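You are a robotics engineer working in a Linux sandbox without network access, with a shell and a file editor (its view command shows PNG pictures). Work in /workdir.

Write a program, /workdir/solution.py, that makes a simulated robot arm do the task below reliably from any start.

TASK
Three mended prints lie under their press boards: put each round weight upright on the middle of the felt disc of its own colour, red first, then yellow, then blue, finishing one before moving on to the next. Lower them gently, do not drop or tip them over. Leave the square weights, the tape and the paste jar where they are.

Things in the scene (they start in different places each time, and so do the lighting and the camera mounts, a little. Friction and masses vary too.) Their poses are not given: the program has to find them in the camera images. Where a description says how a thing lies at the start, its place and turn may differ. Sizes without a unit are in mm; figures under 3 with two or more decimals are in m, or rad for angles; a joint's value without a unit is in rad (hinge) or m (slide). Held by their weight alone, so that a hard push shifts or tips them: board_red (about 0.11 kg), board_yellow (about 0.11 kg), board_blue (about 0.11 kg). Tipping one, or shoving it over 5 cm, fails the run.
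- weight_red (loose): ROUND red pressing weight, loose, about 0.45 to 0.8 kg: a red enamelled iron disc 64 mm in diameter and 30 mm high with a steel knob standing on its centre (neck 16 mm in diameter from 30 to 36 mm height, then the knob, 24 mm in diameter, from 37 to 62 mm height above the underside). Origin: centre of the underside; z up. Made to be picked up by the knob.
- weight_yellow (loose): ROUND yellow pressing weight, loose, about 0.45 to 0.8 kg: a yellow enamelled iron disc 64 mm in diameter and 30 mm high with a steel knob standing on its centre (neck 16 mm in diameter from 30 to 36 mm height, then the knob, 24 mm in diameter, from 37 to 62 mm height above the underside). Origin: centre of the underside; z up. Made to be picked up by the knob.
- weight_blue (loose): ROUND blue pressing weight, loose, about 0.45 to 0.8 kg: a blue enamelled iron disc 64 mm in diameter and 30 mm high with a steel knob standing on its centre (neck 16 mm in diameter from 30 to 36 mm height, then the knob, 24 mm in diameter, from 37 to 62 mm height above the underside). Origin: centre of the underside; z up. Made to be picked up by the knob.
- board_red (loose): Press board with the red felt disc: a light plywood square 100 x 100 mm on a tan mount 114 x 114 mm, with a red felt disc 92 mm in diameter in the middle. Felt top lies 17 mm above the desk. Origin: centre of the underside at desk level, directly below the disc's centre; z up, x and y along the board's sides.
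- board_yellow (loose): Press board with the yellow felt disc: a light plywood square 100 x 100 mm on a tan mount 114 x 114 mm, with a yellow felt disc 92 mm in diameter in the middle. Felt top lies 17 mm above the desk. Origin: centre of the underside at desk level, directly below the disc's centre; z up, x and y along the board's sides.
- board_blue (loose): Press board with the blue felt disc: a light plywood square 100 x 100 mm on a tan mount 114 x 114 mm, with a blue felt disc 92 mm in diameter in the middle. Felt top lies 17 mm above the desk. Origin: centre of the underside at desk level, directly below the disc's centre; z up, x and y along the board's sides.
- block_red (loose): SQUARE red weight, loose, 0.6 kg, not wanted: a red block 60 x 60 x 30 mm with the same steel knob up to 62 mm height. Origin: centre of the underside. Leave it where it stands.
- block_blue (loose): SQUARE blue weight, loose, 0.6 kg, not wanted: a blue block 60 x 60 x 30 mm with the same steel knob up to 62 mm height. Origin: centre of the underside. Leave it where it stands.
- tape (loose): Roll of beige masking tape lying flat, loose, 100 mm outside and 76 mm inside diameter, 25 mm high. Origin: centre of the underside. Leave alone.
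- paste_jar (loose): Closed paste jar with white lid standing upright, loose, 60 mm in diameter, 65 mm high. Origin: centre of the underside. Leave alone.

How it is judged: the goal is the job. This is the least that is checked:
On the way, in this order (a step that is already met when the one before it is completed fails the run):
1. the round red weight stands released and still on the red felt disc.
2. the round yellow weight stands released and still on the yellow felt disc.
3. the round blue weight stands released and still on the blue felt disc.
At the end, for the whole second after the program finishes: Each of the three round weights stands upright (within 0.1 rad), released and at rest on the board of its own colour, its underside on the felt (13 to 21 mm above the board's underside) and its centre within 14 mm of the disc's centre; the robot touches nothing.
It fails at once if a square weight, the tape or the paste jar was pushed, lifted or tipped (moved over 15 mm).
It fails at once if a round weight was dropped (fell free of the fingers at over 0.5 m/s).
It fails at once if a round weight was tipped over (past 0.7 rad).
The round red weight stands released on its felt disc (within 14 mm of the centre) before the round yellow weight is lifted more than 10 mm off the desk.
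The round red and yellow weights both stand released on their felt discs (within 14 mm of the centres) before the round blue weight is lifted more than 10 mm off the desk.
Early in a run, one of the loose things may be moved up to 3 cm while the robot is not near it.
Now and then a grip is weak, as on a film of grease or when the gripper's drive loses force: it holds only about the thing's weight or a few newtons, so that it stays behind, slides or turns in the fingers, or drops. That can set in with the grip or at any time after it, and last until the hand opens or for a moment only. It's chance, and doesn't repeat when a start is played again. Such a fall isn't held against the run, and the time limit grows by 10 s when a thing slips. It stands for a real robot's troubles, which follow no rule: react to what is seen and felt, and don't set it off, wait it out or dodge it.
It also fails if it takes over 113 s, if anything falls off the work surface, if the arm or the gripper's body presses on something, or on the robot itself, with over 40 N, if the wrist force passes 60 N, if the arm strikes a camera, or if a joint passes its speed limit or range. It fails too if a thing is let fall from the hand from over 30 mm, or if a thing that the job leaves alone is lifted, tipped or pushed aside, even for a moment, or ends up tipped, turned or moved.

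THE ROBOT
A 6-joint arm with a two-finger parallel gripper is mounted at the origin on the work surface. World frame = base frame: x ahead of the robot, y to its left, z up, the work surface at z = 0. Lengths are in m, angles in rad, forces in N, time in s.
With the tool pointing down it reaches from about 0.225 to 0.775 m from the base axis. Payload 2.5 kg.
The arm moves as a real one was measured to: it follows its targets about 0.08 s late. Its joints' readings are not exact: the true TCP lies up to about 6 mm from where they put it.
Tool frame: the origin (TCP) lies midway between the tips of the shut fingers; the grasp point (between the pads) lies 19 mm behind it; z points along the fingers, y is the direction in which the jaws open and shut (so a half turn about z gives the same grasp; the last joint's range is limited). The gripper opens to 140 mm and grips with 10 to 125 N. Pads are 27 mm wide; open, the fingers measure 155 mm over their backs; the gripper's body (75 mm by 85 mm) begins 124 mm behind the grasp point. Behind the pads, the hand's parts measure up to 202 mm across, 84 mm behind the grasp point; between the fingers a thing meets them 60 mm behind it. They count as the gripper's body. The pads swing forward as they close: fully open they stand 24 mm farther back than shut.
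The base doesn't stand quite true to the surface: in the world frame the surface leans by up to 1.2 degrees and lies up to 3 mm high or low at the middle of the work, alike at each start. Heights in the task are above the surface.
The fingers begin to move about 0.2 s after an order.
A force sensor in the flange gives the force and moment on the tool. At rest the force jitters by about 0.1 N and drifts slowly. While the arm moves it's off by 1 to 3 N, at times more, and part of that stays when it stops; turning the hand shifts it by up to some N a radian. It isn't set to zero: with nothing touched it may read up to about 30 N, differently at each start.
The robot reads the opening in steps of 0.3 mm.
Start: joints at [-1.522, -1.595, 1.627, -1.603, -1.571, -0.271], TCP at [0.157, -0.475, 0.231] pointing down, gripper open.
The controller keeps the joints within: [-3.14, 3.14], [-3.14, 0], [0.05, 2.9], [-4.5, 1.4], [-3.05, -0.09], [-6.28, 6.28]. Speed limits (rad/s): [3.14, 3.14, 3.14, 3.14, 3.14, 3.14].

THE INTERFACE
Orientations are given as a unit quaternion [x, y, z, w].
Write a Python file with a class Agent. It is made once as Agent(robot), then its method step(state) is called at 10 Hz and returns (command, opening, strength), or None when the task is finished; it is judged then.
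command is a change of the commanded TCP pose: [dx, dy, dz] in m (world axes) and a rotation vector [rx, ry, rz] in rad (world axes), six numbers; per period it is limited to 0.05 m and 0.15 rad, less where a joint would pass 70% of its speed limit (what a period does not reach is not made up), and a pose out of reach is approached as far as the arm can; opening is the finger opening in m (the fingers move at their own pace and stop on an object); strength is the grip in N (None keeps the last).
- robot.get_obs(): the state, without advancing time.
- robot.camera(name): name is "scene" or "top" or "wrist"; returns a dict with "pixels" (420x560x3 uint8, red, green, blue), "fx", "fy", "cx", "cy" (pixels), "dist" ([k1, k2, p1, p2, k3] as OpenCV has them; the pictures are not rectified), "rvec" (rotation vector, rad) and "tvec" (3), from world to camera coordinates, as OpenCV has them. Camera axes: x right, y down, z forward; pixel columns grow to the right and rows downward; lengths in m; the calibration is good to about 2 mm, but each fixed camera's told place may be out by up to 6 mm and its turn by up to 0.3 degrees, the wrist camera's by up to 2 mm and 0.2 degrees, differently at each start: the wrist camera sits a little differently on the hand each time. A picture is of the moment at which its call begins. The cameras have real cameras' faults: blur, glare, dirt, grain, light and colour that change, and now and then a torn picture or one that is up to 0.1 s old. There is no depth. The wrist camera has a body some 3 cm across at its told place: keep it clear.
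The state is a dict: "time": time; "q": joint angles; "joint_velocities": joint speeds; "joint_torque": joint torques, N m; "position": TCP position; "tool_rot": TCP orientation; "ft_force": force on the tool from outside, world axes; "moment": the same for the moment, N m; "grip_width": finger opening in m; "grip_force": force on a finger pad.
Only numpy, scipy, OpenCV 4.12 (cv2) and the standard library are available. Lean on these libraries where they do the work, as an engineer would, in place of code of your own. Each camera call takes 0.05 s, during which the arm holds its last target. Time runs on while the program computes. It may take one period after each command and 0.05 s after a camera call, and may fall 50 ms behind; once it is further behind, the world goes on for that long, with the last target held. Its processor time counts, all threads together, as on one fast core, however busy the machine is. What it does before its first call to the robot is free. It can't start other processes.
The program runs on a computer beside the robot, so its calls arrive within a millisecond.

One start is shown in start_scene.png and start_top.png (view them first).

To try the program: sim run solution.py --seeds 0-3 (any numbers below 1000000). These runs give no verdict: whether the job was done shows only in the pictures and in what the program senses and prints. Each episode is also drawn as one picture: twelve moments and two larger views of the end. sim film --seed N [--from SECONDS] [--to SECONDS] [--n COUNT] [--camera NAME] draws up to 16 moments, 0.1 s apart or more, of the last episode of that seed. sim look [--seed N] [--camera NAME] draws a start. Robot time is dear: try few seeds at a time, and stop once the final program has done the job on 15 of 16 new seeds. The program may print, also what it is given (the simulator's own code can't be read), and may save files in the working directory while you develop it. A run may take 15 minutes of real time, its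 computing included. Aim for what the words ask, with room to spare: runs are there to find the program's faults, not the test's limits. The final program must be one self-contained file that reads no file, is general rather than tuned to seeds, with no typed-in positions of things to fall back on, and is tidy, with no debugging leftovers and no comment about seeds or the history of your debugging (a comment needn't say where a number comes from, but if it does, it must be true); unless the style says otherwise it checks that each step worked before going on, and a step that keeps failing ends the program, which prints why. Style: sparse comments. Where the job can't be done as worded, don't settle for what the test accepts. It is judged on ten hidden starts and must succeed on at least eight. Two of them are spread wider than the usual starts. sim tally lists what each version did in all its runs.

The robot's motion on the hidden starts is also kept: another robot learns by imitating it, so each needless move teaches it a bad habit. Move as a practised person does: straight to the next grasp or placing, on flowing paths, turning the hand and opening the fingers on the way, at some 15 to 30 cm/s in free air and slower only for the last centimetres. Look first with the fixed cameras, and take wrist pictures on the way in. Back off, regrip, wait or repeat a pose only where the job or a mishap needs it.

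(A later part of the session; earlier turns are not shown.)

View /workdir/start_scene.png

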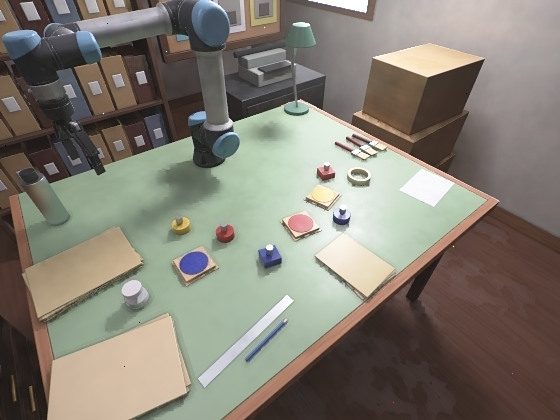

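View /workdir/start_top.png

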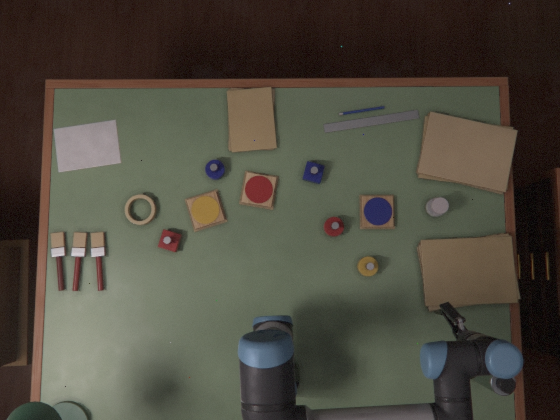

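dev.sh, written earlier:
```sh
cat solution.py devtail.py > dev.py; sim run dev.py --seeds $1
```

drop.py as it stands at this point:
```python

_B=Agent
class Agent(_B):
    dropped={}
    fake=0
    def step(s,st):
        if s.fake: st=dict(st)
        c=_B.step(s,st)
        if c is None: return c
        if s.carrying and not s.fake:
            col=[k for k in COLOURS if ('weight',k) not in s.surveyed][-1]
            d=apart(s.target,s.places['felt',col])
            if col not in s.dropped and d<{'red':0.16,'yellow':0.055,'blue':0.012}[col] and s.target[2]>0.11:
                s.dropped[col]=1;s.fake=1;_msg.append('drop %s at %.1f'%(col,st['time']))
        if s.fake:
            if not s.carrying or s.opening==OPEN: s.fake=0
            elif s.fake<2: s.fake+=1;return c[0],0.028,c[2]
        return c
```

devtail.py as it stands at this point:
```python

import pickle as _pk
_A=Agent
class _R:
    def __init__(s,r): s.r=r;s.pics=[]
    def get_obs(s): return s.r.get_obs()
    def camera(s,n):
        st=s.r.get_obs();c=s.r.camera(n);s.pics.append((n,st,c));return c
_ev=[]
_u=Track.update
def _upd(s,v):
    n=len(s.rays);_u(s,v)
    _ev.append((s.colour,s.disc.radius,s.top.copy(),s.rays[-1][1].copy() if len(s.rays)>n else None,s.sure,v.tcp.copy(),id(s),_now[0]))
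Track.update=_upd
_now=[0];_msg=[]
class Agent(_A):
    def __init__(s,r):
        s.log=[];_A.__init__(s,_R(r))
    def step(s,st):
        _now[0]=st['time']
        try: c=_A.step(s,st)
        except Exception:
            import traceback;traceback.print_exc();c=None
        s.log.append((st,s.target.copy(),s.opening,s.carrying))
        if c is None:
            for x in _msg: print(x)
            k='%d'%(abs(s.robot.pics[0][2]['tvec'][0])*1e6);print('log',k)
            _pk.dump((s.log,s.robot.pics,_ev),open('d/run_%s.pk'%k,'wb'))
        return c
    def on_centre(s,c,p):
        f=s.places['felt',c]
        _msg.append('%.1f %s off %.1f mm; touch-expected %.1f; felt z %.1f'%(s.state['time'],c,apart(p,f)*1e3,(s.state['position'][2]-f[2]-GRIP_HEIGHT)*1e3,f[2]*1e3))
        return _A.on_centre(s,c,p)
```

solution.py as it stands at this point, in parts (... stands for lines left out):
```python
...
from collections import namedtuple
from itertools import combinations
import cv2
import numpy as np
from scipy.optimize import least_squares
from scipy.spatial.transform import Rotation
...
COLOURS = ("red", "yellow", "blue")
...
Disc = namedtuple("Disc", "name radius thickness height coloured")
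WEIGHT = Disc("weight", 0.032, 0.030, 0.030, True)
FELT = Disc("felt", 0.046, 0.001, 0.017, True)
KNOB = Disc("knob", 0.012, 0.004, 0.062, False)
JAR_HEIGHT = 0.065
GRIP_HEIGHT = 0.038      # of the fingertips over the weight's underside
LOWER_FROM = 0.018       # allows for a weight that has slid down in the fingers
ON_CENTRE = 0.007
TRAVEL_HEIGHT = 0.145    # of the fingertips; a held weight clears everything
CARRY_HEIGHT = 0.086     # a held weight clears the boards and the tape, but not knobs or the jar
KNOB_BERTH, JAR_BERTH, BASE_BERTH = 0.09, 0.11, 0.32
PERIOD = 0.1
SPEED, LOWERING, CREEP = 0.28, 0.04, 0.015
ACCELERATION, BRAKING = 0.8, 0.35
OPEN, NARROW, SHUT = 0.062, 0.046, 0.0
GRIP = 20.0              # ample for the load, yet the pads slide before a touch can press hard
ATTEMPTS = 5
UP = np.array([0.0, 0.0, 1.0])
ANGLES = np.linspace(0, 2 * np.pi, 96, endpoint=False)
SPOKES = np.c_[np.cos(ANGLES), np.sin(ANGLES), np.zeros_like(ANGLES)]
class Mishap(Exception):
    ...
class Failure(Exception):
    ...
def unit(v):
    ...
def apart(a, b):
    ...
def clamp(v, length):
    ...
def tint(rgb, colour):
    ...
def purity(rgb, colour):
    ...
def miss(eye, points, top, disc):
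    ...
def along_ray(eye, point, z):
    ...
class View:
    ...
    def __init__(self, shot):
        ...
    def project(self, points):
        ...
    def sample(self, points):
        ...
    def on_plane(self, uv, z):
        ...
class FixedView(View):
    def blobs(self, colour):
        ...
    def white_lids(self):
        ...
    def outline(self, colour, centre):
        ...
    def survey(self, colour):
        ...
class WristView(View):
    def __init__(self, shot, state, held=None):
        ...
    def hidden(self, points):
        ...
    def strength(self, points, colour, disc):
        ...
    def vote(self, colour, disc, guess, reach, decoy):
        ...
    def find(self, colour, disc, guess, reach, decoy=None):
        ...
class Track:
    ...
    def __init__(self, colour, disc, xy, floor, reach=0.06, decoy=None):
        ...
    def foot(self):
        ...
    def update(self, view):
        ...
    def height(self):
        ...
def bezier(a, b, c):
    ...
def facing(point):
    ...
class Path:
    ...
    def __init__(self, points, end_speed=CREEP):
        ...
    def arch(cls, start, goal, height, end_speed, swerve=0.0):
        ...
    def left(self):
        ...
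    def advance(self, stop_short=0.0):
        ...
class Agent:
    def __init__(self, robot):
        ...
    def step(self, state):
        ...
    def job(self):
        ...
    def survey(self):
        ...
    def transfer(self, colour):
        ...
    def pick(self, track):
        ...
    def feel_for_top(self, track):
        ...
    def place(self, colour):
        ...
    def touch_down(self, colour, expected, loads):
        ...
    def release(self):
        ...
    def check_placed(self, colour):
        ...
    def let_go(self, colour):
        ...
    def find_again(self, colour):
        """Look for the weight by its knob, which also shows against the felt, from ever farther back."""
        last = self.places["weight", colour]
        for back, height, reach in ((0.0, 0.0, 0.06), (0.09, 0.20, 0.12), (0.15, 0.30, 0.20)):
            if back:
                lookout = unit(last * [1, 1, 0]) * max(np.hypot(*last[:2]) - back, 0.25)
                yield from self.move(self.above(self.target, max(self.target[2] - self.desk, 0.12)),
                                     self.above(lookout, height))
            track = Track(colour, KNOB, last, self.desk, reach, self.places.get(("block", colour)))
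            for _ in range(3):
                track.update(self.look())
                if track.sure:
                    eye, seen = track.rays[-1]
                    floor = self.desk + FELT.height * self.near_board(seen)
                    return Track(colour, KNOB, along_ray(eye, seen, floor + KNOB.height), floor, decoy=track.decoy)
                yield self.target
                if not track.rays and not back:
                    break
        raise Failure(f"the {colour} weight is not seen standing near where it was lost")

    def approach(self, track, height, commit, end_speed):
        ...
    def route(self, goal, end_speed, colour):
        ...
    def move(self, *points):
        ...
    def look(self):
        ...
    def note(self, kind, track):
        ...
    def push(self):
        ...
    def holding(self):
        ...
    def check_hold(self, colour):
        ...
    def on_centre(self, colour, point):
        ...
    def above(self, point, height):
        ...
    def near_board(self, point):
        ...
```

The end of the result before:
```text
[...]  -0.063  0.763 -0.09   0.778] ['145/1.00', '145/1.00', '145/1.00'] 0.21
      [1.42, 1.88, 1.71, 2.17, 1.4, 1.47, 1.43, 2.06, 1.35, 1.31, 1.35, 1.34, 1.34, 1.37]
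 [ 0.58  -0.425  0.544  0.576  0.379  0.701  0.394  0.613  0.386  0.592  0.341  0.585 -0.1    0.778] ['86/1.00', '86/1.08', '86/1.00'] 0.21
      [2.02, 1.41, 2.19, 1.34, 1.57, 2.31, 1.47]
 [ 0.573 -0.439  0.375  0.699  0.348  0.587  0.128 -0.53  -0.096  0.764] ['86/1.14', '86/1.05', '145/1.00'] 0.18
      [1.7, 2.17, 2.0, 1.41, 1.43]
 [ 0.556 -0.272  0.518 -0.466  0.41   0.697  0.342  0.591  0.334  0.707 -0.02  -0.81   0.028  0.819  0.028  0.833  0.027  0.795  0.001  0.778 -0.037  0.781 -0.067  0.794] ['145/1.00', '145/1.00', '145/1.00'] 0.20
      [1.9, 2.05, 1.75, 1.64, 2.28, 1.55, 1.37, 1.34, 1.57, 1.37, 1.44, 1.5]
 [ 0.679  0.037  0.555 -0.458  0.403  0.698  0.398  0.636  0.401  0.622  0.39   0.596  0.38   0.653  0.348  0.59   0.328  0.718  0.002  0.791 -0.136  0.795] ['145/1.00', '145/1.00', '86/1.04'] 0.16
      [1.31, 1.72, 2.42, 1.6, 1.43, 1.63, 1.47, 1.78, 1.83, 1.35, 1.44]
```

```bash
cd /workdir; sed -i '/self.c=contrast/d' solution.py; sed -i 's/s.target\[2\]>0.11/s.target[2]>0.078/; s/.yellow.:0.055/"yellow":0.10/; s/.blue.:0.012/"blue":0.04/' drop.py; cat solution.py devtail.py drop.py > dd.py; sim run dd.py --seeds 7-8; sim run dd.py --seeds 5
```

```text
seed 7: stopped at 35.26 s: the program stopped with an error, or used up its computing time (35.26 s, 0.06 s of it while the program computed)
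  peaks (forces smoothed over 0.04 s; joint_speed as a share of its limit): {'wrist_N': 26.0, 'joint_speed': 0.26}
  printed:
    Traceback (most recent call last):
      File "/workdir/dd.py", line 644, in step
        c=_B.step(s,st)
      File "/workdir/dd.py", line 631, in step
        _pk.dump((s.log,s.robot.pics,_ev),open('d/run_%s.pk'%k,'wb'))
        ~~~~~~~~^^^^^^^^^^^^^^^^^^^^^^^^^^^^^^^^^^^^^^^^^^^^^^^^^^^^^
    OSError: [Errno 27] File too large
    red weight: it slipped out of the fingers
    yellow weight: it slipped out of the fingers
    blue weight: it slipped out of the fingers
    All three weights stand on their felts.
    drop red at 3.0
    4.2 red off 133.1 mm; touch-expected 35.2; felt z 17.0
    8.8 red off 2.3 mm; touch-expected 5.1; felt z 20.3
    drop yellow at 13.4
    15.8 yellow off 94.8 mm; touch-expected 146.2; felt z 23.7
    21.6 yellow off 1.5 mm; touch-expected 2.1; felt z 21.5
    drop blue at 26.0
    28.7 blue off 47.1 mm; touch-expected 147.3; felt z 22.4
    34.4 blue off 0.9 mm; touch-expected -2.7; felt z 21.8
    log 3479
seed 8: stopped at 38.20 s: the program stopped with an error, or used up its computing time (38.2 s, 0.05 s of it while the program computed)
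  peaks (forces smoothed over 0.04 s; joint_speed as a share of its limit): {'wrist_N': 15.26, 'joint_speed': 0.2}
  printed:
    Traceback (most recent call last):
      File "/workdir/dd.py", line 644, in step
        c=_B.step(s,st)
      File "/workdir/dd.py", line 631, in step
        _pk.dump((s.log,s.robot.pics,_ev),open('d/run_%s.pk'%k,'wb'))
        ~~~~~~~~^^^^^^^^^^^^^^^^^^^^^^^^^^^^^^^^^^^^^^^^^^^^^^^^^^^^^
    OSError: [Errno 27] File too large
    red weight: it slipped out of the fingers
    yellow weight: it slipped out of the fingers
    blue weight: it slipped out of the fingers
    blue weight: it slipped out of the fingers
    All three weights stand on their felts.
    drop red at 4.2
    5.3 red off 68.9 mm; touch-expected 89.4; felt z 21.6
    10.8 red off 1.3 mm; touch-expected -0.6; felt z 20.2
    drop yellow at 14.4
    17.2 yellow off 98.3 mm; touch-expected 146.6; felt z 19.7
    22.5 yellow off 4.9 mm; touch-expected 10.5; felt z 18.5
    25.8 blue off 471.5 mm; touch-expected 53.2; felt z 17.0
    drop blue at 28.9
    31.4 blue off 81.0 mm; touch-expected 147.2; felt z 19.1
    37.4 blue off 3.4 mm; touch-expected 0.9; felt z 18.9
    log 23652
seed 7 drawn, picture: /workdir/pics/film_27_7.png
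seed 8 drawn, picture: /workdir/pics/film_27_8.png
2 run
seed 5: stopped at 33.75 s: the program stopped with an error, or used up its computing time (33.75 s)
  peaks (forces smoothed over 0.04 s; joint_speed as a share of its limit): {'wrist_N': 28.24, 'joint_speed': 0.29}
  printed:
    Traceback (most recent call last):
      File "/workdir/dd.py", line 644, in step
        c=_B.step(s,st)
      File "/workdir/dd.py", line 631, in step
        _pk.dump((s.log,s.robot.pics,_ev),open('d/run_%s.pk'%k,'wb'))
        ~~~~~~~~^^^^^^^^^^^^^^^^^^^^^^^^^^^^^^^^^^^^^^^^^^^^^^^^^^^^^
    OSError: [Errno 27] File too large
    red weight: it slipped out of the fingers
    yellow weight: it slipped out of the fingers
    blue weight: it slipped out of the fingers
    All three weights stand on their felts.
    drop red at 5.2
    8.1 red off 125.3 mm; touch-expected 146.6; felt z 18.9
    12.6 red off 1.0 mm; touch-expected 0.6; felt z 18.8
    drop yellow at 15.9
    17.1 yellow off 75.9 mm; touch-expected 26.7; felt z 17.0
    23.0 yellow off 5.6 mm; touch-expected 4.5; felt z 15.3
    drop blue at 27.2
    28.4 blue off 20.8 mm; touch-expected 26.4; felt z 18.3
    32.9 blue off 2.8 mm; touch-expected 3.8; felt z 15.6
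    log 7684
seed 5 drawn, picture: /workdir/pics/film_28_5.png
1 run
```

```bash
cd /workdir; rm d/run* d/hov*; sed -i "s/s.pics.append((n,st,c))/s.pics.append((n,st,dict(c,pixels=c['pixels'][::2,::2].copy())))/" devtail.py; sh dev.sh 20-22
```

View /workdir/pics/film_28_5.png

```text
seed 20: ran (20.96 s, 0.06 s of it while the program computed)
  peaks (forces smoothed over 0.04 s; joint_speed as a share of its limit): {'wrist_N': 9.14, 'joint_speed': 0.2}
  printed:
    All three weights stand on their felts.
    6.5 red off 1.4 mm; touch-expected 0.8; felt z 20.7
    12.8 yellow off 3.0 mm; touch-expected 2.4; felt z 19.7
    18.8 blue off 3.5 mm; touch-expected 2.6; felt z 19.9
    log 16534
seed 21: ran (22.3 s, 0.05 s of it while the program computed)
  peaks (forces smoothed over 0.04 s; joint_speed as a share of its limit): {'wrist_N': 12.58, 'joint_speed': 0.26}
  printed:
    All three weights stand on their felts.
    8.2 red off 3.1 mm; touch-expected 2.8; felt z 20.9
    14.5 yellow off 3.1 mm; touch-expected 1.3; felt z 21.7
    20.1 blue off 0.7 mm; touch-expected 3.8; felt z 20.0
    log 5663
seed 22: ran (24.5 s)
  peaks (forces smoothed over 0.04 s; joint_speed as a share of its limit): {'wrist_N': 13.64, 'joint_speed': 0.29}
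  printed:
    All three weights stand on their felts.
    9.2 red off 1.1 mm; touch-expected -0.7; felt z 20.3
    16.6 yellow off 1.3 mm; touch-expected 4.8; felt z 20.7
    22.4 blue off 1.4 mm; touch-expected -2.3; felt z 20.3
    log 21620
seed 20 drawn, picture: /workdir/pics/film_31_20.png
seed 21 drawn, picture: /workdir/pics/film_31_21.png
seed 22 drawn, picture: /workdir/pics/film_31_22.png
3 run
```

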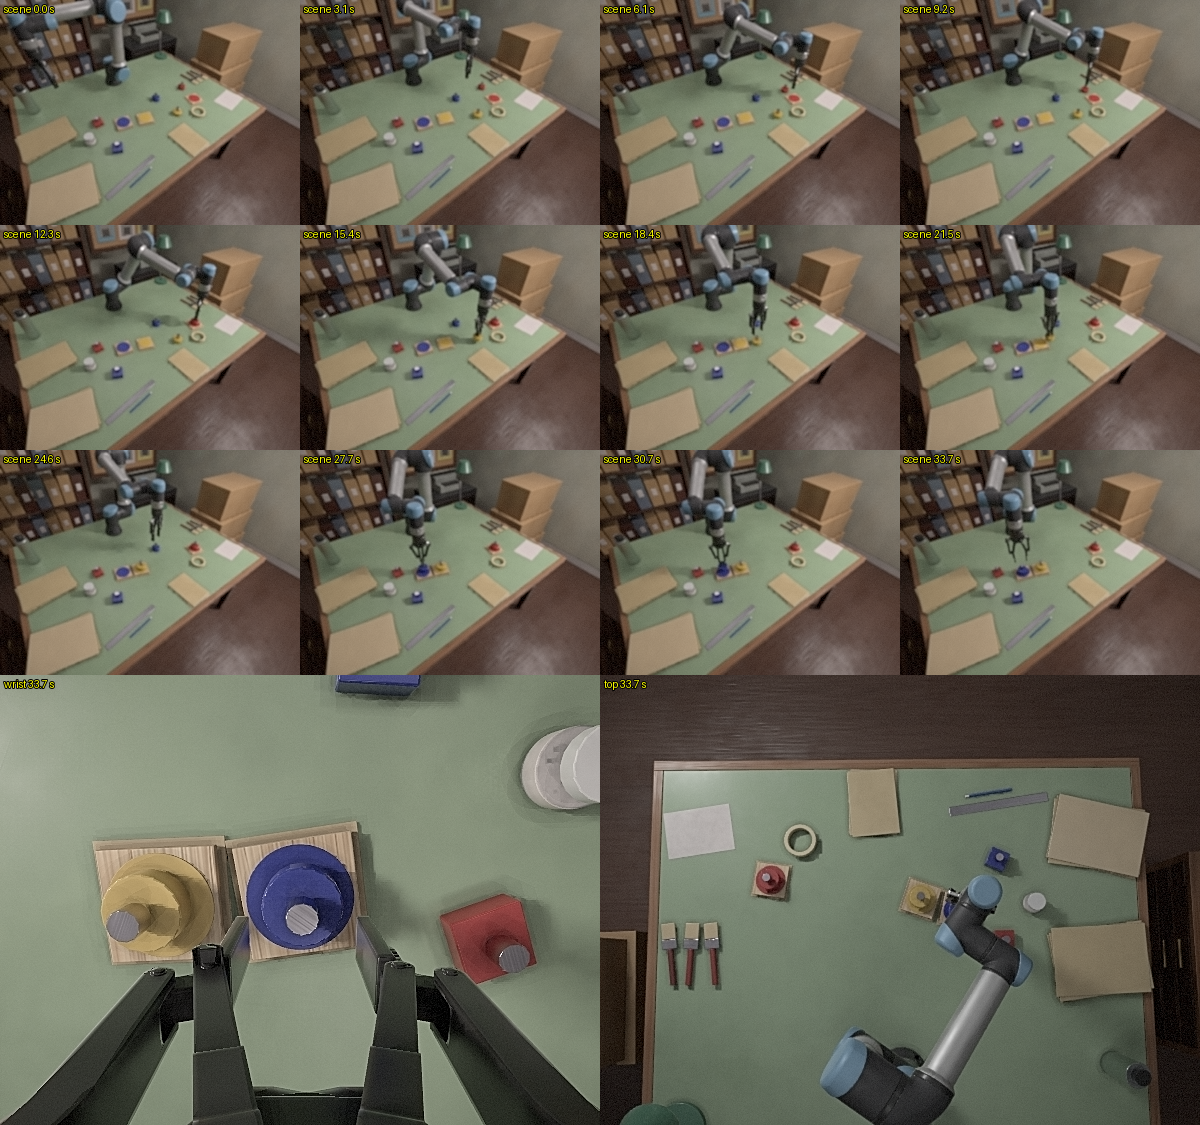

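```bash
cd /workdir; cat > prof.py <<'E'
import pickle,sys,numpy as np,cv2
rows=[]
for k in sys.argv[1:]:
    log,_,ev=pickle.load(open('d/run_%s.pk'%k,'rb'))
    t=np.array([l[0]['time'] for l in log]);p=np.array([l[0]['position'] for l in log]);w=np.array([l[0]['grip_width'] for l in log])
    v=np.r_[0,np.linalg.norm(np.diff(p,axis=0),axis=1)/np.diff(t)]
    im=np.full((330,1800,3),255,np.uint8)
    for s in range(26): cv2.line(im,(s*70,0),(s*70,330),(225,)*3)
    for y in range(4): cv2.line(im,(0,320-y*100),(1800,320-y*100),(225,)*3)
    for y,c in((v,(0,0,255)),(p[:,2],(255,0,0)),(w,(0,160,0))):
        cv2.polylines(im,[np.c_[t*70,320-y*1000].astype(np.int32)],False,c,1,cv2.LINE_AA)
    for e in ev: cv2.circle(im,(int(e[7]*70),10),3,(0,0,0) if e[3] is not None else (0,0,255),-1)
    rows.append(im)
cv2.imwrite('w.png',np.vstack(rows))
E
python3 prof.py 16534 5663 21620
```

View /workdir/w.png

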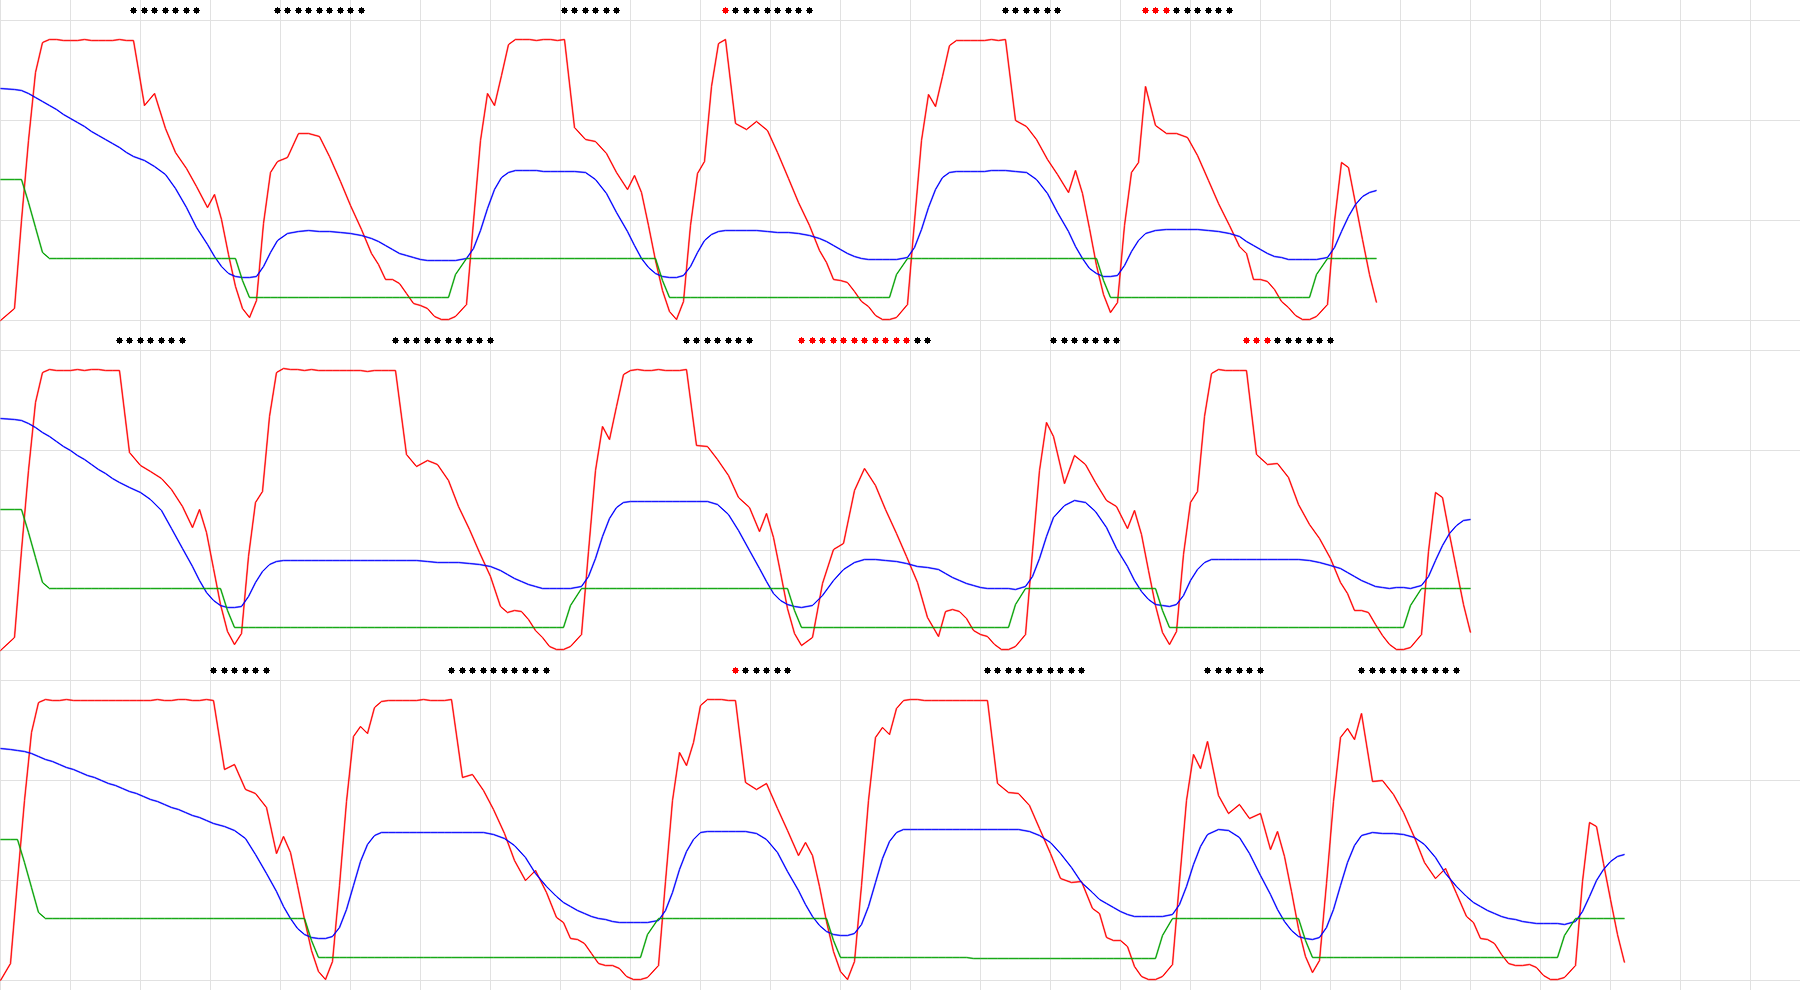

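```bash
cd /workdir; python3 - <<'E'
s=open('solution.py').read()
def rep(a,b):
    global s
    assert s.count(a)==1,a
    s=s.replace(a,b)
rep('''                    return Track(colour, KNOB, along_ray(eye, seen, floor + KNOB.height), floor, decoy=track.decoy)
''','''                    knob = self.places["weight", colour] = along_ray(eye, seen, floor + KNOB.height)
                    return Track(colour, KNOB, knob, floor, decoy=track.decoy)
''')
open('solution.py','w').write(s)
E
cat > off.py <<'E'

_B=Agent
class Agent(_B):
    def transfer(s,c):
        for k in('weight','felt'):
            p=s.places[k,c];s.surveyed.pop((k,c),0)
            s.places[k,c]=p+0.033*(unit(p*[1,1,0]) if c!='blue' else unit(unit(p*[1,1,0])+unit(np.cross(UP,p))))
        yield from _B.transfer(s,c)
E
cat solution.py devtail.py off.py > dd.py; sim run dd.py --seeds 21; python3 prof.py 5663; cat solution.py
```

View /workdir/w.png

```text
seed 21: ran (24.45 s, 0.05 s of it while the program computed)
  peaks (forces smoothed over 0.04 s; joint_speed as a share of its limit): {'wrist_N': 18.48, 'joint_speed': 0.27}
  printed:
    All three weights stand on their felts.
    8.6 red off 3.3 mm; touch-expected -0.1; felt z 20.8
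    16.6 yellow off 3.3 mm; touch-expected 1.2; felt z 20.9
    22.3 blue off 3.4 mm; touch-expected 3.5; felt z 19.7
    log 5663
seed 21 drawn, picture: /workdir/pics/film_32_21.png
1 run
"""Put the round red, yellow and blue weights on the felt discs of their own colours.

The top camera finds the things, the wrist camera refines each on the way in,
and the force sensor tells when a weight has come to stand on its felt.
"""
from collections import namedtuple
from itertools import combinations

import cv2
import numpy as np
from scipy.optimize import least_squares
from scipy.spatial.transform import Rotation

cv2.setNumThreads(1)

COLOURS = ("red", "yellow", "blue")

# Upright cylinders, each located by the centre of its top face.
Disc = namedtuple("Disc", "name radius thickness height coloured")
WEIGHT = Disc("weight", 0.032, 0.030, 0.030, True)
FELT = Disc("felt", 0.046, 0.001, 0.017, True)
KNOB = Disc("knob", 0.012, 0.004, 0.062, False)
JAR_HEIGHT = 0.065
GRIP_HEIGHT = 0.038      # of the fingertips over the weight's underside
LOWER_FROM = 0.018       # allows for a weight that has slid down in the fingers
ON_CENTRE = 0.007
TRAVEL_HEIGHT = 0.145    # of the fingertips; a held weight clears everything
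CARRY_HEIGHT = 0.086     # a held weight clears the boards and the tape, but not knobs or the jar
KNOB_BERTH, JAR_BERTH, BASE_BERTH = 0.09, 0.11, 0.32

PERIOD = 0.1
SPEED, LOWERING, CREEP = 0.28, 0.04, 0.015
ACCELERATION, BRAKING = 0.8, 0.35
OPEN, NARROW, SHUT = 0.062, 0.046, 0.0
GRIP = 20.0              # ample for the load, yet the pads slide before a touch can press hard
ATTEMPTS = 5

UP = np.array([0.0, 0.0, 1.0])
ANGLES = np.linspace(0, 2 * np.pi, 96, endpoint=False)
SPOKES = np.c_[np.cos(ANGLES), np.sin(ANGLES), np.zeros_like(ANGLES)]


class Mishap(Exception):
    """A step went wrong and may be tried again."""


class Failure(Exception):
    """The job cannot be finished."""


def unit(v):
    return v / (np.linalg.norm(v) + 1e-9)


def apart(a, b):
    return np.hypot(*(a[:2] - b[:2]))


def clamp(v, length):
    return unit(v) * min(np.linalg.norm(v), length)


# ---------------------------------------------------------------- seeing

def tint(rgb, colour):
    r, g, b = np.moveaxis(rgb, -1, 0)
    if colour == "red":
        return r - g - 0.7 * np.abs(g - b)
    if colour == "yellow":
        return np.minimum(r, g) - b
    return b - np.maximum(r, g)


def purity(rgb, colour):
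    return tint(rgb, colour) / (np.maximum.reduce(np.moveaxis(rgb, -1, 0)) + 20)


def miss(eye, points, top, disc):
    """How far the rays from eye through points pass outside a disc."""
    slope = (points - eye)[..., :2] / (eye[2] - points[..., 2:])
    at_top = eye[:2] + slope * (eye[2] - top[2]) - top[:2]
    depth = np.clip(-(at_top * slope).sum(-1) / ((slope ** 2).sum(-1) + 1e-9), 0, disc.thickness)
    return np.linalg.norm(at_top + slope * depth[..., None], axis=-1) - disc.radius


def along_ray(eye, point, z):
    return eye + (point - eye) * (z - eye[2]) / (point[..., 2:] - eye[2])


class View:
    """One undistorted picture with its geometry."""

    def __init__(self, shot):
        lens = np.array([[shot["fx"], 0, shot["cx"]], [0, shot["fy"], shot["cy"]], [0, 0, 1]])
        pixels = cv2.undistort(shot["pixels"], lens, np.asarray(shot["dist"], float))
        self.rgb = cv2.GaussianBlur(pixels.astype(np.float32), (0, 0), 0.7)
        rotation = Rotation.from_rotvec(shot["rvec"]).as_matrix()
        self.eye = -rotation.T @ shot["tvec"]
        self.matrix = lens @ rotation

    def project(self, points):
        h = (points - self.eye) @ self.matrix.T
        return h[..., :2] / h[..., 2:]

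    def sample(self, points):
        uv = self.project(points).astype(np.float32)
        return cv2.remap(self.rgb, uv, None, cv2.INTER_LINEAR, borderMode=cv2.BORDER_REPLICATE)

    def on_plane(self, uv, z):
        return along_ray(self.eye, self.eye + np.c_[uv, np.ones(len(uv))] @ np.linalg.inv(self.matrix).T, z)


class FixedView(View):
    def blobs(self, colour):
        """Rough centres of compact patches of a colour within the arm's reach."""
        image = cv2.GaussianBlur(purity(self.rgb, colour), (0, 0), 0.8)
        centres = []
        for level in np.arange(0.6, 0.08, -0.04):
            mask = (image > level).astype(np.uint8)
            for contour in cv2.findContours(mask, cv2.RETR_LIST, cv2.CHAIN_APPROX_SIMPLE)[0]:
                if len(contour) < 4 or cv2.contourArea(contour) < 100:
                    continue
                rim = self.on_plane(contour[:, 0], WEIGHT.height)[:, :2].astype(np.float32)
                xy, radius = cv2.minEnclosingCircle(rim)
                centre = np.array([*xy, WEIGHT.height])
                compact = cv2.contourArea(cv2.convexHull(rim)) > 0.55 * np.pi * radius ** 2
                if (compact and 0.024 < radius < 0.056 and 0.2 < np.hypot(*xy) < 0.82
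                        and all(apart(centre, other) > 0.02 for other in centres)):
                    centres.append(centre)
        return centres

    def white_lids(self):
        """Centres of white patches about the size of the jar's lid."""
        r, g, b = np.moveaxis(cv2.GaussianBlur(self.rgb, (0, 0), 0.7), -1, 0)
        white = np.maximum(np.minimum(np.minimum(r, b), g) - 0.6 * np.maximum(np.maximum(r, b), g), 0) + 10
        small, large = (cv2.getStructuringElement(cv2.MORPH_ELLIPSE, (size, size)) for size in (13, 29))
        around = cv2.dilate(cv2.morphologyEx(white, cv2.MORPH_OPEN, large), large)
        contrast = cv2.erode(white, small) / around
        centres = cv2.connectedComponentsWithStats((contrast > 1.3).astype(np.uint8))[3][1:]
        return [lid for lid in self.on_plane(centres, JAR_HEIGHT) if 0.2 < np.hypot(*lid[:2]) < 0.9]

    def outline(self, colour, centre):
        """Per spoke, the radius at which the colour falls off and its purity inside and outside of that."""
        radii = np.linspace(0.018, 0.060, 50)
        profile = purity(self.sample(centre + SPOKES[:, None] * radii[:, None]), colour)
        profile = cv2.GaussianBlur(profile, (0, 1), 2.0)
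        peak = np.gradient(profile, axis=1).argmin(1)
        inner, outer = (profile[np.arange(len(peak)), np.clip(peak + k, 0, len(radii) - 1)] for k in (-7, 7))
        return radii[peak], inner, outer

    def survey(self, colour):
        """The "felt", round "weight" and square "block" of a colour, as far as they show."""
        basis = np.column_stack([np.ones_like(ANGLES)] + [f(k * ANGLES) for k in (1, 2, 4) for f in (np.cos, np.sin)])
        best = {}
        for centre in self.blobs(colour):
            for _ in range(2):
                radii, inner, outer = self.outline(colour, centre)
                terms = np.linalg.lstsq(basis, radii, rcond=None)[0]
                for _ in range(5):
                    trust = 1 / np.hypot(basis @ terms - radii, 0.001)
                    terms = np.linalg.lstsq(basis * trust[:, None], radii * trust, rcond=None)[0]
                centre[:2] += terms[1:3]
            size, corners = terms[0], np.hypot(*terms[5:])
            if (np.median(abs(basis @ terms - radii)) > 0.002 or not 0.029 < size < 0.049
                    or np.median(inner - outer) < 0.06 or np.median(inner) < 0.18):
                continue
            kind = "block" if corners > 0.002 else "felt" if size > 0.040 else "weight"
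            score = np.median(2 * inner - outer)
            if kind not in best or score > best[kind][0]:
                best[kind] = score, along_ray(self.eye, centre, FELT.height) if kind == "felt" else centre
        return {kind: centre for kind, (_, centre) in best.items()}


class WristView(View):
    def __init__(self, shot, state, held=None):
        super().__init__(shot)
        self.tcp, self.opening, self.held = state["position"], state["grip_width"], held
        self.tool = Rotation.from_quat(state["tool_rot"]).as_matrix()

    def hidden(self, points):
        """Which points lie outside the picture or behind the fingers or the held weight."""
        eye, rays = (self.eye - self.tcp) @ self.tool, (points - self.eye) @ self.tool
        tips = eye[:2] - rays[..., :2] * eye[2] / rays[..., 2:]
        mask = (tips[..., 0] < 0.018) & (abs(tips[..., 1]) > self.opening / 2 - 0.004)
        uv = self.project(points)
        mask |= (uv < 4).any(-1) | (uv > np.array(self.rgb.shape[1::-1]) - 5).any(-1)
        if self.held is not None:
            mask |= miss(self.eye, points, self.held, WEIGHT) < 0.003
        return mask

    def strength(self, points, colour, disc):
        return tint(self.sample(points), colour) * (1 if disc.coloured else -1)

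    def vote(self, colour, disc, guess, reach, decoy):
        """The place near guess whose surrounding colour edges best form the disc's rim."""
        cell = 0.002
        half, rim = int((reach + disc.radius) / cell) + 4, int(disc.radius / cell) + 3
        grid = guess + cell * np.stack(np.mgrid[-half:half + 1, -half:half + 1, 0:1], -1)[:, :, 0]
        slopes = np.gradient(cv2.GaussianBlur(self.strength(grid, colour, disc), (0, 0), 1.0))
        gain = ~self.hidden(grid) / (np.hypot(*slopes) + 3.0)
        ring = cell * np.mgrid[-rim:rim + 1, -rim:rim + 1]
        radius = np.hypot(*ring) + 1e-9
        inward = -ring / radius * np.exp(-0.5 * ((radius - disc.radius) / cell) ** 2)
        votes = sum(cv2.filter2D(slope * gain, -1, kernel) for slope, kernel in zip(slopes, inward))
        votes[np.linalg.norm(grid - guess, axis=-1) > reach] = -np.inf
        if decoy is not None:
            votes[np.linalg.norm((grid - decoy)[..., :2], axis=-1) < 0.045] = -np.inf
        return grid[np.unravel_index(votes.argmax(), votes.shape)]

    def find(self, colour, disc, guess, reach, decoy=None):
        """The disc within reach of guess, fitted to its outline and put at the height of guess; or None."""
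        top = self.vote(colour, disc, guess, reach, decoy)
        radii = disc.radius + np.linspace(-0.003, 0.03, 34)
        for span in (0.008, 0.006) if disc.coloured else (0.006, 0.005):
            rim = radii[abs(miss(self.eye, top + SPOKES[:, None] * radii[:, None], top, disc)).argmin(1)]
            probes = top + SPOKES[:, None] * (rim[:, None] + np.linspace(-span, span, 41))[..., None]
            profile = self.strength(probes, colour, disc)
            inner, outer = profile[:, :6].mean(1), profile[:, -6:].mean(1)
            share = np.clip((profile - outer[:, None]) / np.maximum(inner - outer, 1e-3)[:, None], 0, 1).mean(1)
            seen = ~self.hidden(probes[:, ::10]).any(1)
            edge = (top + SPOKES * (rim + span * (2 * share - 1))[:, None])[seen & (inner - outer > 8)]
            if len(edge) < 16:
                return None
            fit = least_squares(lambda c: np.r_[miss(self.eye, edge, c, disc), 0.05 * (c[2] - guess[2])], top,
                                loss="cauchy", f_scale=0.0007, x_scale=0.01, max_nfev=8)
            top = fit.x
        on_rim = (abs(fit.fun[:-1]) < 0.0015).sum()
        if on_rim < max(16, 0.72 * seen.sum()) or abs(top[2] - guess[2]) > (0.035 if disc.coloured else 0.07):
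            return None
        if disc is KNOB and np.percentile(purity(self.sample(probes[seen, -3:]), colour), 25) < 0.2:
            return None
        return along_ray(self.eye, top, guess[2])


class Track:
    """A disc's place, refined from wrist pictures: the parallax between them corrects its height."""

    def __init__(self, colour, disc, xy, floor, reach=0.06, decoy=None):
        self.colour, self.disc, self.reach, self.decoy = colour, disc, reach, decoy
        self.expected_z = floor + disc.height
        self.top = np.array([*xy[:2], self.expected_z])
        self.rays = []
        self.sure = False

    @property
    def foot(self):
        return self.top - self.disc.height * UP

    def update(self, view):
        seen = view.find(self.colour, self.disc, self.top, 0.045 if self.rays else self.reach, self.decoy)
        if seen is None:
            return
        self.rays.append((view.eye, seen))
        z = self.expected_z if self.disc is KNOB else self.height()
        recent = [along_ray(eye, point, z) for eye, point in self.rays[-3:]]
        self.top = np.median(recent, axis=0) if len(recent) == 3 else recent[-1]
        self.sure = len(recent) > 1 and max(apart(point, self.top) for point in recent[-2:]) < 0.003

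    def height(self):
        lines = [(along_ray(eye, point, 0.0), (point - eye) / (point[2] - eye[2])) for eye, point in self.rays]
        heights = [self.expected_z]
        for (foot_a, slope_a), (foot_b, slope_b) in combinations(lines, 2):
            gap, parallax = foot_b - foot_a, slope_a - slope_b
            if np.linalg.norm(parallax) > 0.1:
                z = gap @ parallax / (parallax @ parallax)
                if abs(z - self.expected_z) < 0.016 and np.linalg.norm(gap - z * parallax) < 0.002:
                    heights.append(z)
        return (np.median(heights) + self.expected_z) / 2


# ---------------------------------------------------------------- moving

def bezier(a, b, c):
    t = np.linspace(0, 1, 40)[:, None]
    return (1 - t) ** 2 * a + 2 * t * (1 - t) * b + t ** 2 * c


def facing(point):
    """The hand pointing down, its camera on the side away from the base."""
    return Rotation.from_euler("xz", [np.pi, np.arctan2(point[1], point[0])])


class Path:
    """A polyline with a speed profile that eases into its bends and its end."""

    def __init__(self, points, end_speed=CREEP):
        along = np.r_[0, np.cumsum(np.linalg.norm(np.diff(points, axis=0), axis=1))]
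        self.length = max(along[-1], 1e-4)
        self.stations, step = np.linspace(0, self.length, int(self.length / 0.002) + 3, retstep=True)
        self.points = np.column_stack([np.interp(self.stations, along, axis) for axis in np.transpose(points)])
        bend = np.linalg.norm(np.gradient(np.gradient(self.points, step, axis=0), step, axis=0), axis=1)
        self.limit = np.clip(np.sqrt(1.5 * ACCELERATION / (bend + 1e-6)), 0.08, SPEED)
        self.limit[-1] = end_speed
        for i in reversed(range(len(self.limit) - 1)):
            self.limit[i] = min(self.limit[i], np.sqrt(self.limit[i + 1] ** 2 + 2 * BRAKING * step))
        self.done = self.speed = 0.0

    @classmethod
    def arch(cls, start, goal, height, end_speed, swerve=0.0):
        """Straight up, across at height and straight down, with rounded corners and a bow around the base."""
        if apart(start, goal) < 0.025:
            height = max(start[2], goal[2] + 0.05)
        first, last = np.array([*start[:2], max(height, start[2])]), np.array([*goal[:2], height])
        middle = (first + last) / 2 + 2 * swerve * unit(np.cross(UP, last - first))
        berth = min(BASE_BERTH, np.hypot(*start[:2]), np.hypot(*goal[:2]))
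        middle[:2] += 2 * unit(middle[:2]) * max(0.0, berth - np.hypot(*middle[:2]))
        corner = min(0.08, np.linalg.norm(last - first) / 2)
        out, back = first + corner * unit(middle - first), last + corner * unit(middle - last)
        leave = start + min(0.45 * (first[2] - start[2]), 0.04) * UP
        enter = goal + np.clip(height - goal[2] - 0.015, 0.0, 0.045) * UP
        return cls(np.vstack([start, bezier(leave, first, out), bezier(out, middle, back),
                              bezier(back, last, enter), goal]), end_speed)

    @property
    def left(self):
        return self.length - self.done

    def advance(self, stop_short=0.0):
        limit = np.interp(self.done + self.speed * PERIOD / 2, self.stations, self.limit)
        self.speed = min(self.speed + ACCELERATION * PERIOD, limit, max(self.left - stop_short, 0.0) / PERIOD)
        self.done += self.speed * PERIOD
        return np.array([np.interp(self.done, self.stations, axis) for axis in self.points.T])


# ---------------------------------------------------------------- the job

class Agent:
    def __init__(self, robot):
        self.robot = robot
        self.state = robot.get_obs()
        self.target = np.array(self.state["position"], float)
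        self.rotation = Rotation.from_quat(self.state["tool_rot"])
        self.last_move = np.zeros(3)
        self.opening = OPEN
        self.carrying, self.picked_at = False, None
        self.desk = 0.0          # the desk's height where it was last measured
        self.places = {}         # by (kind, colour)
        self.lids = []
        self.surveyed = {}       # the places known from the fixed cameras only
        self.survey_errors = [np.zeros(3)]
        self.script = self.job()

    def step(self, state):
        self.state = state
        try:
            point = next(self.script, None)
        except Failure as reason:
            print(f"Stopped: {reason}")
            return None
        if point is None:
            return None
        turn = clamp((facing(point) * self.rotation.inv()).as_rotvec(), 0.13)
        self.last_move = clamp(point - self.target, 0.04)
        self.target = self.target + self.last_move
        self.rotation = Rotation.from_rotvec(turn) * self.rotation
        return np.r_[self.last_move, turn], self.opening, GRIP

    # The methods below that are generators yield one TCP target per period.

    def job(self):
        yield from self.survey()
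        for colour in COLOURS:
            yield from self.transfer(colour)
        yield from self.move(self.target + 0.07 * UP)
        print("All three weights stand on their felts.")

    def survey(self):
        wanted = {(kind, colour) for kind in ("weight", "felt") for colour in COLOURS}
        for camera in ("top",) * 4 + ("scene",) * 2:
            view = FixedView(self.robot.camera(camera))
            if camera == "top":
                self.lids += view.white_lids()
            for colour in COLOURS:
                for kind, centre in view.survey(colour).items():
                    if all(apart(centre, known) > 0.05 for known in self.places.values()):
                        self.places.setdefault((kind, colour), centre)
            if wanted <= self.places.keys():
                self.surveyed = dict(self.places)
                return
            yield self.target
        raise Failure(f"the fixed cameras do not show {sorted(wanted - self.places.keys())}")

    def transfer(self, colour):
        track = Track(colour, WEIGHT, self.places["weight", colour], self.desk, decoy=self.places.get(("block", colour)))
        for attempt in range(ATTEMPTS):
            try:
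                if attempt:
                    yield from self.let_go(colour)
                    track = yield from self.find_again(colour)
                    if self.on_centre(colour, track.top):
                        return
                yield from self.pick(track)
                yield from self.place(colour)
                yield from self.check_placed(colour)
                return
            except Mishap as mishap:
                print(f"{colour} weight: {mishap}")
        yield from self.move(self.above(self.target, TRAVEL_HEIGHT))
        raise Failure(f"the {colour} weight is not on its felt after {ATTEMPTS} attempts")

    def pick(self, track):
        uncertain_height = track.disc is KNOB and track.foot[2] > self.desk + FELT.height / 2
        free = self.push()
        for point, left in self.approach(track, GRIP_HEIGHT, commit=0.038, end_speed=CREEP):
            self.note("weight", track)
            if left > 0.03:
                free = self.push()
            elif self.push() - free > 12:
                yield self.state["position"] + 0.005 * UP
                raise Mishap("the fingers met something on the way down")
            elif uncertain_height:
                self.opening = NARROW
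            elif left < 0.005:
                self.opening = SHUT
            yield point
        if uncertain_height:
            yield from self.feel_for_top(track)
        if track.disc is WEIGHT:
            self.desk = track.foot[2]
        self.opening = SHUT
        for _ in range(12):
            yield self.target
            if self.state["grip_width"] < 0.032 and (self.state["grip_force"] > 5 or not self.holding()):
                break
        if not self.holding():
            raise Mishap("the fingers did not close on the knob")
        self.carrying, self.picked_at = True, self.target

    def feel_for_top(self, track):
        """A fallen weight may stand on a board or beside it: sink along the line of sight until the tips touch."""
        eye, seen = track.rays[-1]
        sight = (seen - eye) / (eye[2] - seen[2])
        free = self.push()
        while self.push() - free < 4:
            if self.target[2] < self.desk + GRIP_HEIGHT:
                return
            yield self.target + CREEP * PERIOD * sight
        yield self.state["position"] - (GRIP_HEIGHT - WEIGHT.height) * sight

    def place(self, colour):
        track = Track(colour, FELT, self.places["felt", colour], self.desk)
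        loads = []
        for point, left in self.approach(track, FELT.height + GRIP_HEIGHT + LOWER_FROM, commit=0.006, end_speed=LOWERING):
            self.check_hold(colour)
            self.note("felt", track)
            if left < 0.002 or (left < 0.02 and self.push() - np.median(loads[-5:]) > 8):
                break
            loads.append(self.push())
            yield point
        if not track.sure:
            raise Mishap("it met something on the way down")
        yield from self.touch_down(colour, track.top[2] + GRIP_HEIGHT, loads)
        yield from self.release()

    def touch_down(self, colour, expected, loads):
        """Lower ever more slowly until the wrist is relieved of the load for two periods running."""
        touched = False
        while True:
            self.check_hold(colour)
            gap = self.target[2] - expected
            if self.push() - np.median(loads[-5:]) > (3.0 if touched else 4.5):
                if touched:
                    return
                touched = True
                yield np.array([*self.target[:2], max(self.target[2], self.state["position"][2] - 0.0003)])
            elif gap < -0.015:
                raise Mishap("nothing was felt under it")
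            else:
                touched = False
                loads.append(self.push())
                yield self.target - np.interp(gap, [0.006, 0.012], [CREEP, LOWERING]) * PERIOD * UP

    def release(self):
        self.opening, self.carrying = OPEN, False
        for _ in range(15):
            if self.state["grip_width"] > 0.040:
                return
            yield self.target
        raise Failure("the fingers do not open")

    def check_placed(self, colour):
        expected = self.above(self.places["felt", colour], FELT.height + KNOB.height)
        for _ in range(4):
            knob = self.look().find(colour, KNOB, expected, 0.03)
            if knob is not None and self.on_centre(colour, knob):
                return
            yield self.target
        raise Mishap("it is not seen on the middle of its felt")

    def let_go(self, colour):
        """Come to rest with an empty, open hand; a weight still held is set down where it was picked up."""
        if self.carrying and self.holding():
            path = self.route(self.picked_at + LOWER_FROM * UP, LOWERING, colour)
            loads = []
            while path.left > 1e-6:
                self.check_hold(colour)
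                loads.append(self.push())
                yield path.advance()
            yield from self.touch_down(colour, self.picked_at[2], loads)
        self.opening = OPEN
        while np.linalg.norm(self.last_move) > 0.01:
            yield self.target + 0.5 * self.last_move
        yield from self.release()

    def find_again(self, colour):
        """Look for the weight by its knob, which also shows against the felt, from ever farther back."""
        last = self.places["weight", colour]
        for back, height, reach in ((0.0, 0.0, 0.06), (0.09, 0.20, 0.12), (0.15, 0.30, 0.20)):
            if back:
                lookout = unit(last * [1, 1, 0]) * max(np.hypot(*last[:2]) - back, 0.25)
                yield from self.move(self.above(self.target, max(self.target[2] - self.desk, 0.12)),
                                     self.above(lookout, height))
            track = Track(colour, KNOB, last, self.desk, reach, self.places.get(("block", colour)))
            for _ in range(3):
                track.update(self.look())
                if track.sure:
                    eye, seen = track.rays[-1]
                    floor = self.desk + FELT.height * self.near_board(seen)
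                    knob = self.places["weight", colour] = along_ray(eye, seen, floor + KNOB.height)
                    return Track(colour, KNOB, knob, floor, decoy=track.decoy)
                yield self.target
                if not track.rays and not back:
                    break
        raise Failure(f"the {colour} weight is not seen standing near where it was lost")

    def approach(self, track, height, commit, end_speed):
        """Go to height over a tracked thing's foot; the last commit metres wait for agreeing pictures.

        Yields each target with the distance left.
        """
        goal = track.foot + height * UP
        path = self.route(goal, end_speed, track.colour)
        shift, waited = np.zeros(3), 0
        while path.left > 1e-6:
            committed = path.left < commit - 1e-4
            if path.left < 0.2 and not committed:
                track.update(self.look())
            correction = track.foot + height * UP - goal - shift
            if waited > 2 and not track.sure:      # back off to see what the hand hides
                correction += 0.06 * UP - 0.04 * unit(goal * [1, 1, 0])
            shift += clamp(0.7 * correction, 0.012)
            ready = committed or (track.sure and np.linalg.norm(correction) < 0.005)
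            point = path.advance(0.0 if ready else commit)
            waited += path.speed < 1e-3
            if waited > 25:
                raise Mishap(f"the wrist camera does not show the {track.disc.name} where expected")
            yield point + shift, path.left

    def route(self, goal, end_speed, colour):
        """A weight is carried low if a slight swerve keeps it off all tall things; otherwise go over them."""
        tall = [(centre, KNOB_BERTH) for (kind, other), centre in self.places.items()
                if kind == "block" or (kind == "weight" and other != colour)]
        tall += [(lid, JAR_BERTH) for lid in self.lids]
        all_known = self.lids and {("block", "red"), ("block", "blue")} <= self.places.keys()
        if self.carrying and all_known:
            for share in (0.0, 0.05, -0.05, 0.1, -0.1, 0.15, -0.15, 0.2, -0.2):
                path = Path.arch(self.target, goal, self.desk + CARRY_HEIGHT, end_speed, share * apart(self.target, goal))
                ground = path.points[:, :2]
                if (np.linalg.norm(ground, axis=1).max() < 0.74
                        and all(np.linalg.norm(ground - centre[:2], axis=1).min() > berth for centre, berth in tall)):
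                    return path
        return Path.arch(self.target, goal, self.desk + TRAVEL_HEIGHT, end_speed)

    def move(self, *points):
        path = Path([self.target, *points])
        while path.left > 1e-6:
            yield path.advance()

    def look(self):
        self.state = self.robot.get_obs()
        held = self.state["position"] - (GRIP_HEIGHT - WEIGHT.height) * UP if self.carrying else None
        return WristView(self.robot.camera("wrist"), self.state, held)

    def note(self, kind, track):
        """Keep a place confirmed by the wrist camera, and correct those not yet seen by the same error."""
        if not track.sure:
            return
        key = kind, track.colour
        self.places[key] = track.top
        if key in self.surveyed:
            self.survey_errors.append(track.top - self.surveyed.pop(key))
            for other, centre in self.surveyed.items():
                self.places[other] = centre + np.median(self.survey_errors, axis=0) * [1, 1, 0]

    def push(self):
        return self.state["ft_force"][2]

    def holding(self):
        return 0.017 < self.state["grip_width"] < 0.032

    def check_hold(self, colour):
        if not self.holding():
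            raise Mishap("it slipped out of the fingers")
        self.places["weight", colour] = np.array(self.state["position"])

    def on_centre(self, colour, point):
        felt = "felt", colour
        return felt not in self.surveyed and apart(point, self.places[felt]) < ON_CENTRE

    def above(self, point, height):
        return np.array([*point[:2], self.desk + height])

    def near_board(self, point):
        return any(apart(point, self.places["felt", colour]) < 0.11 for colour in COLOURS)
```

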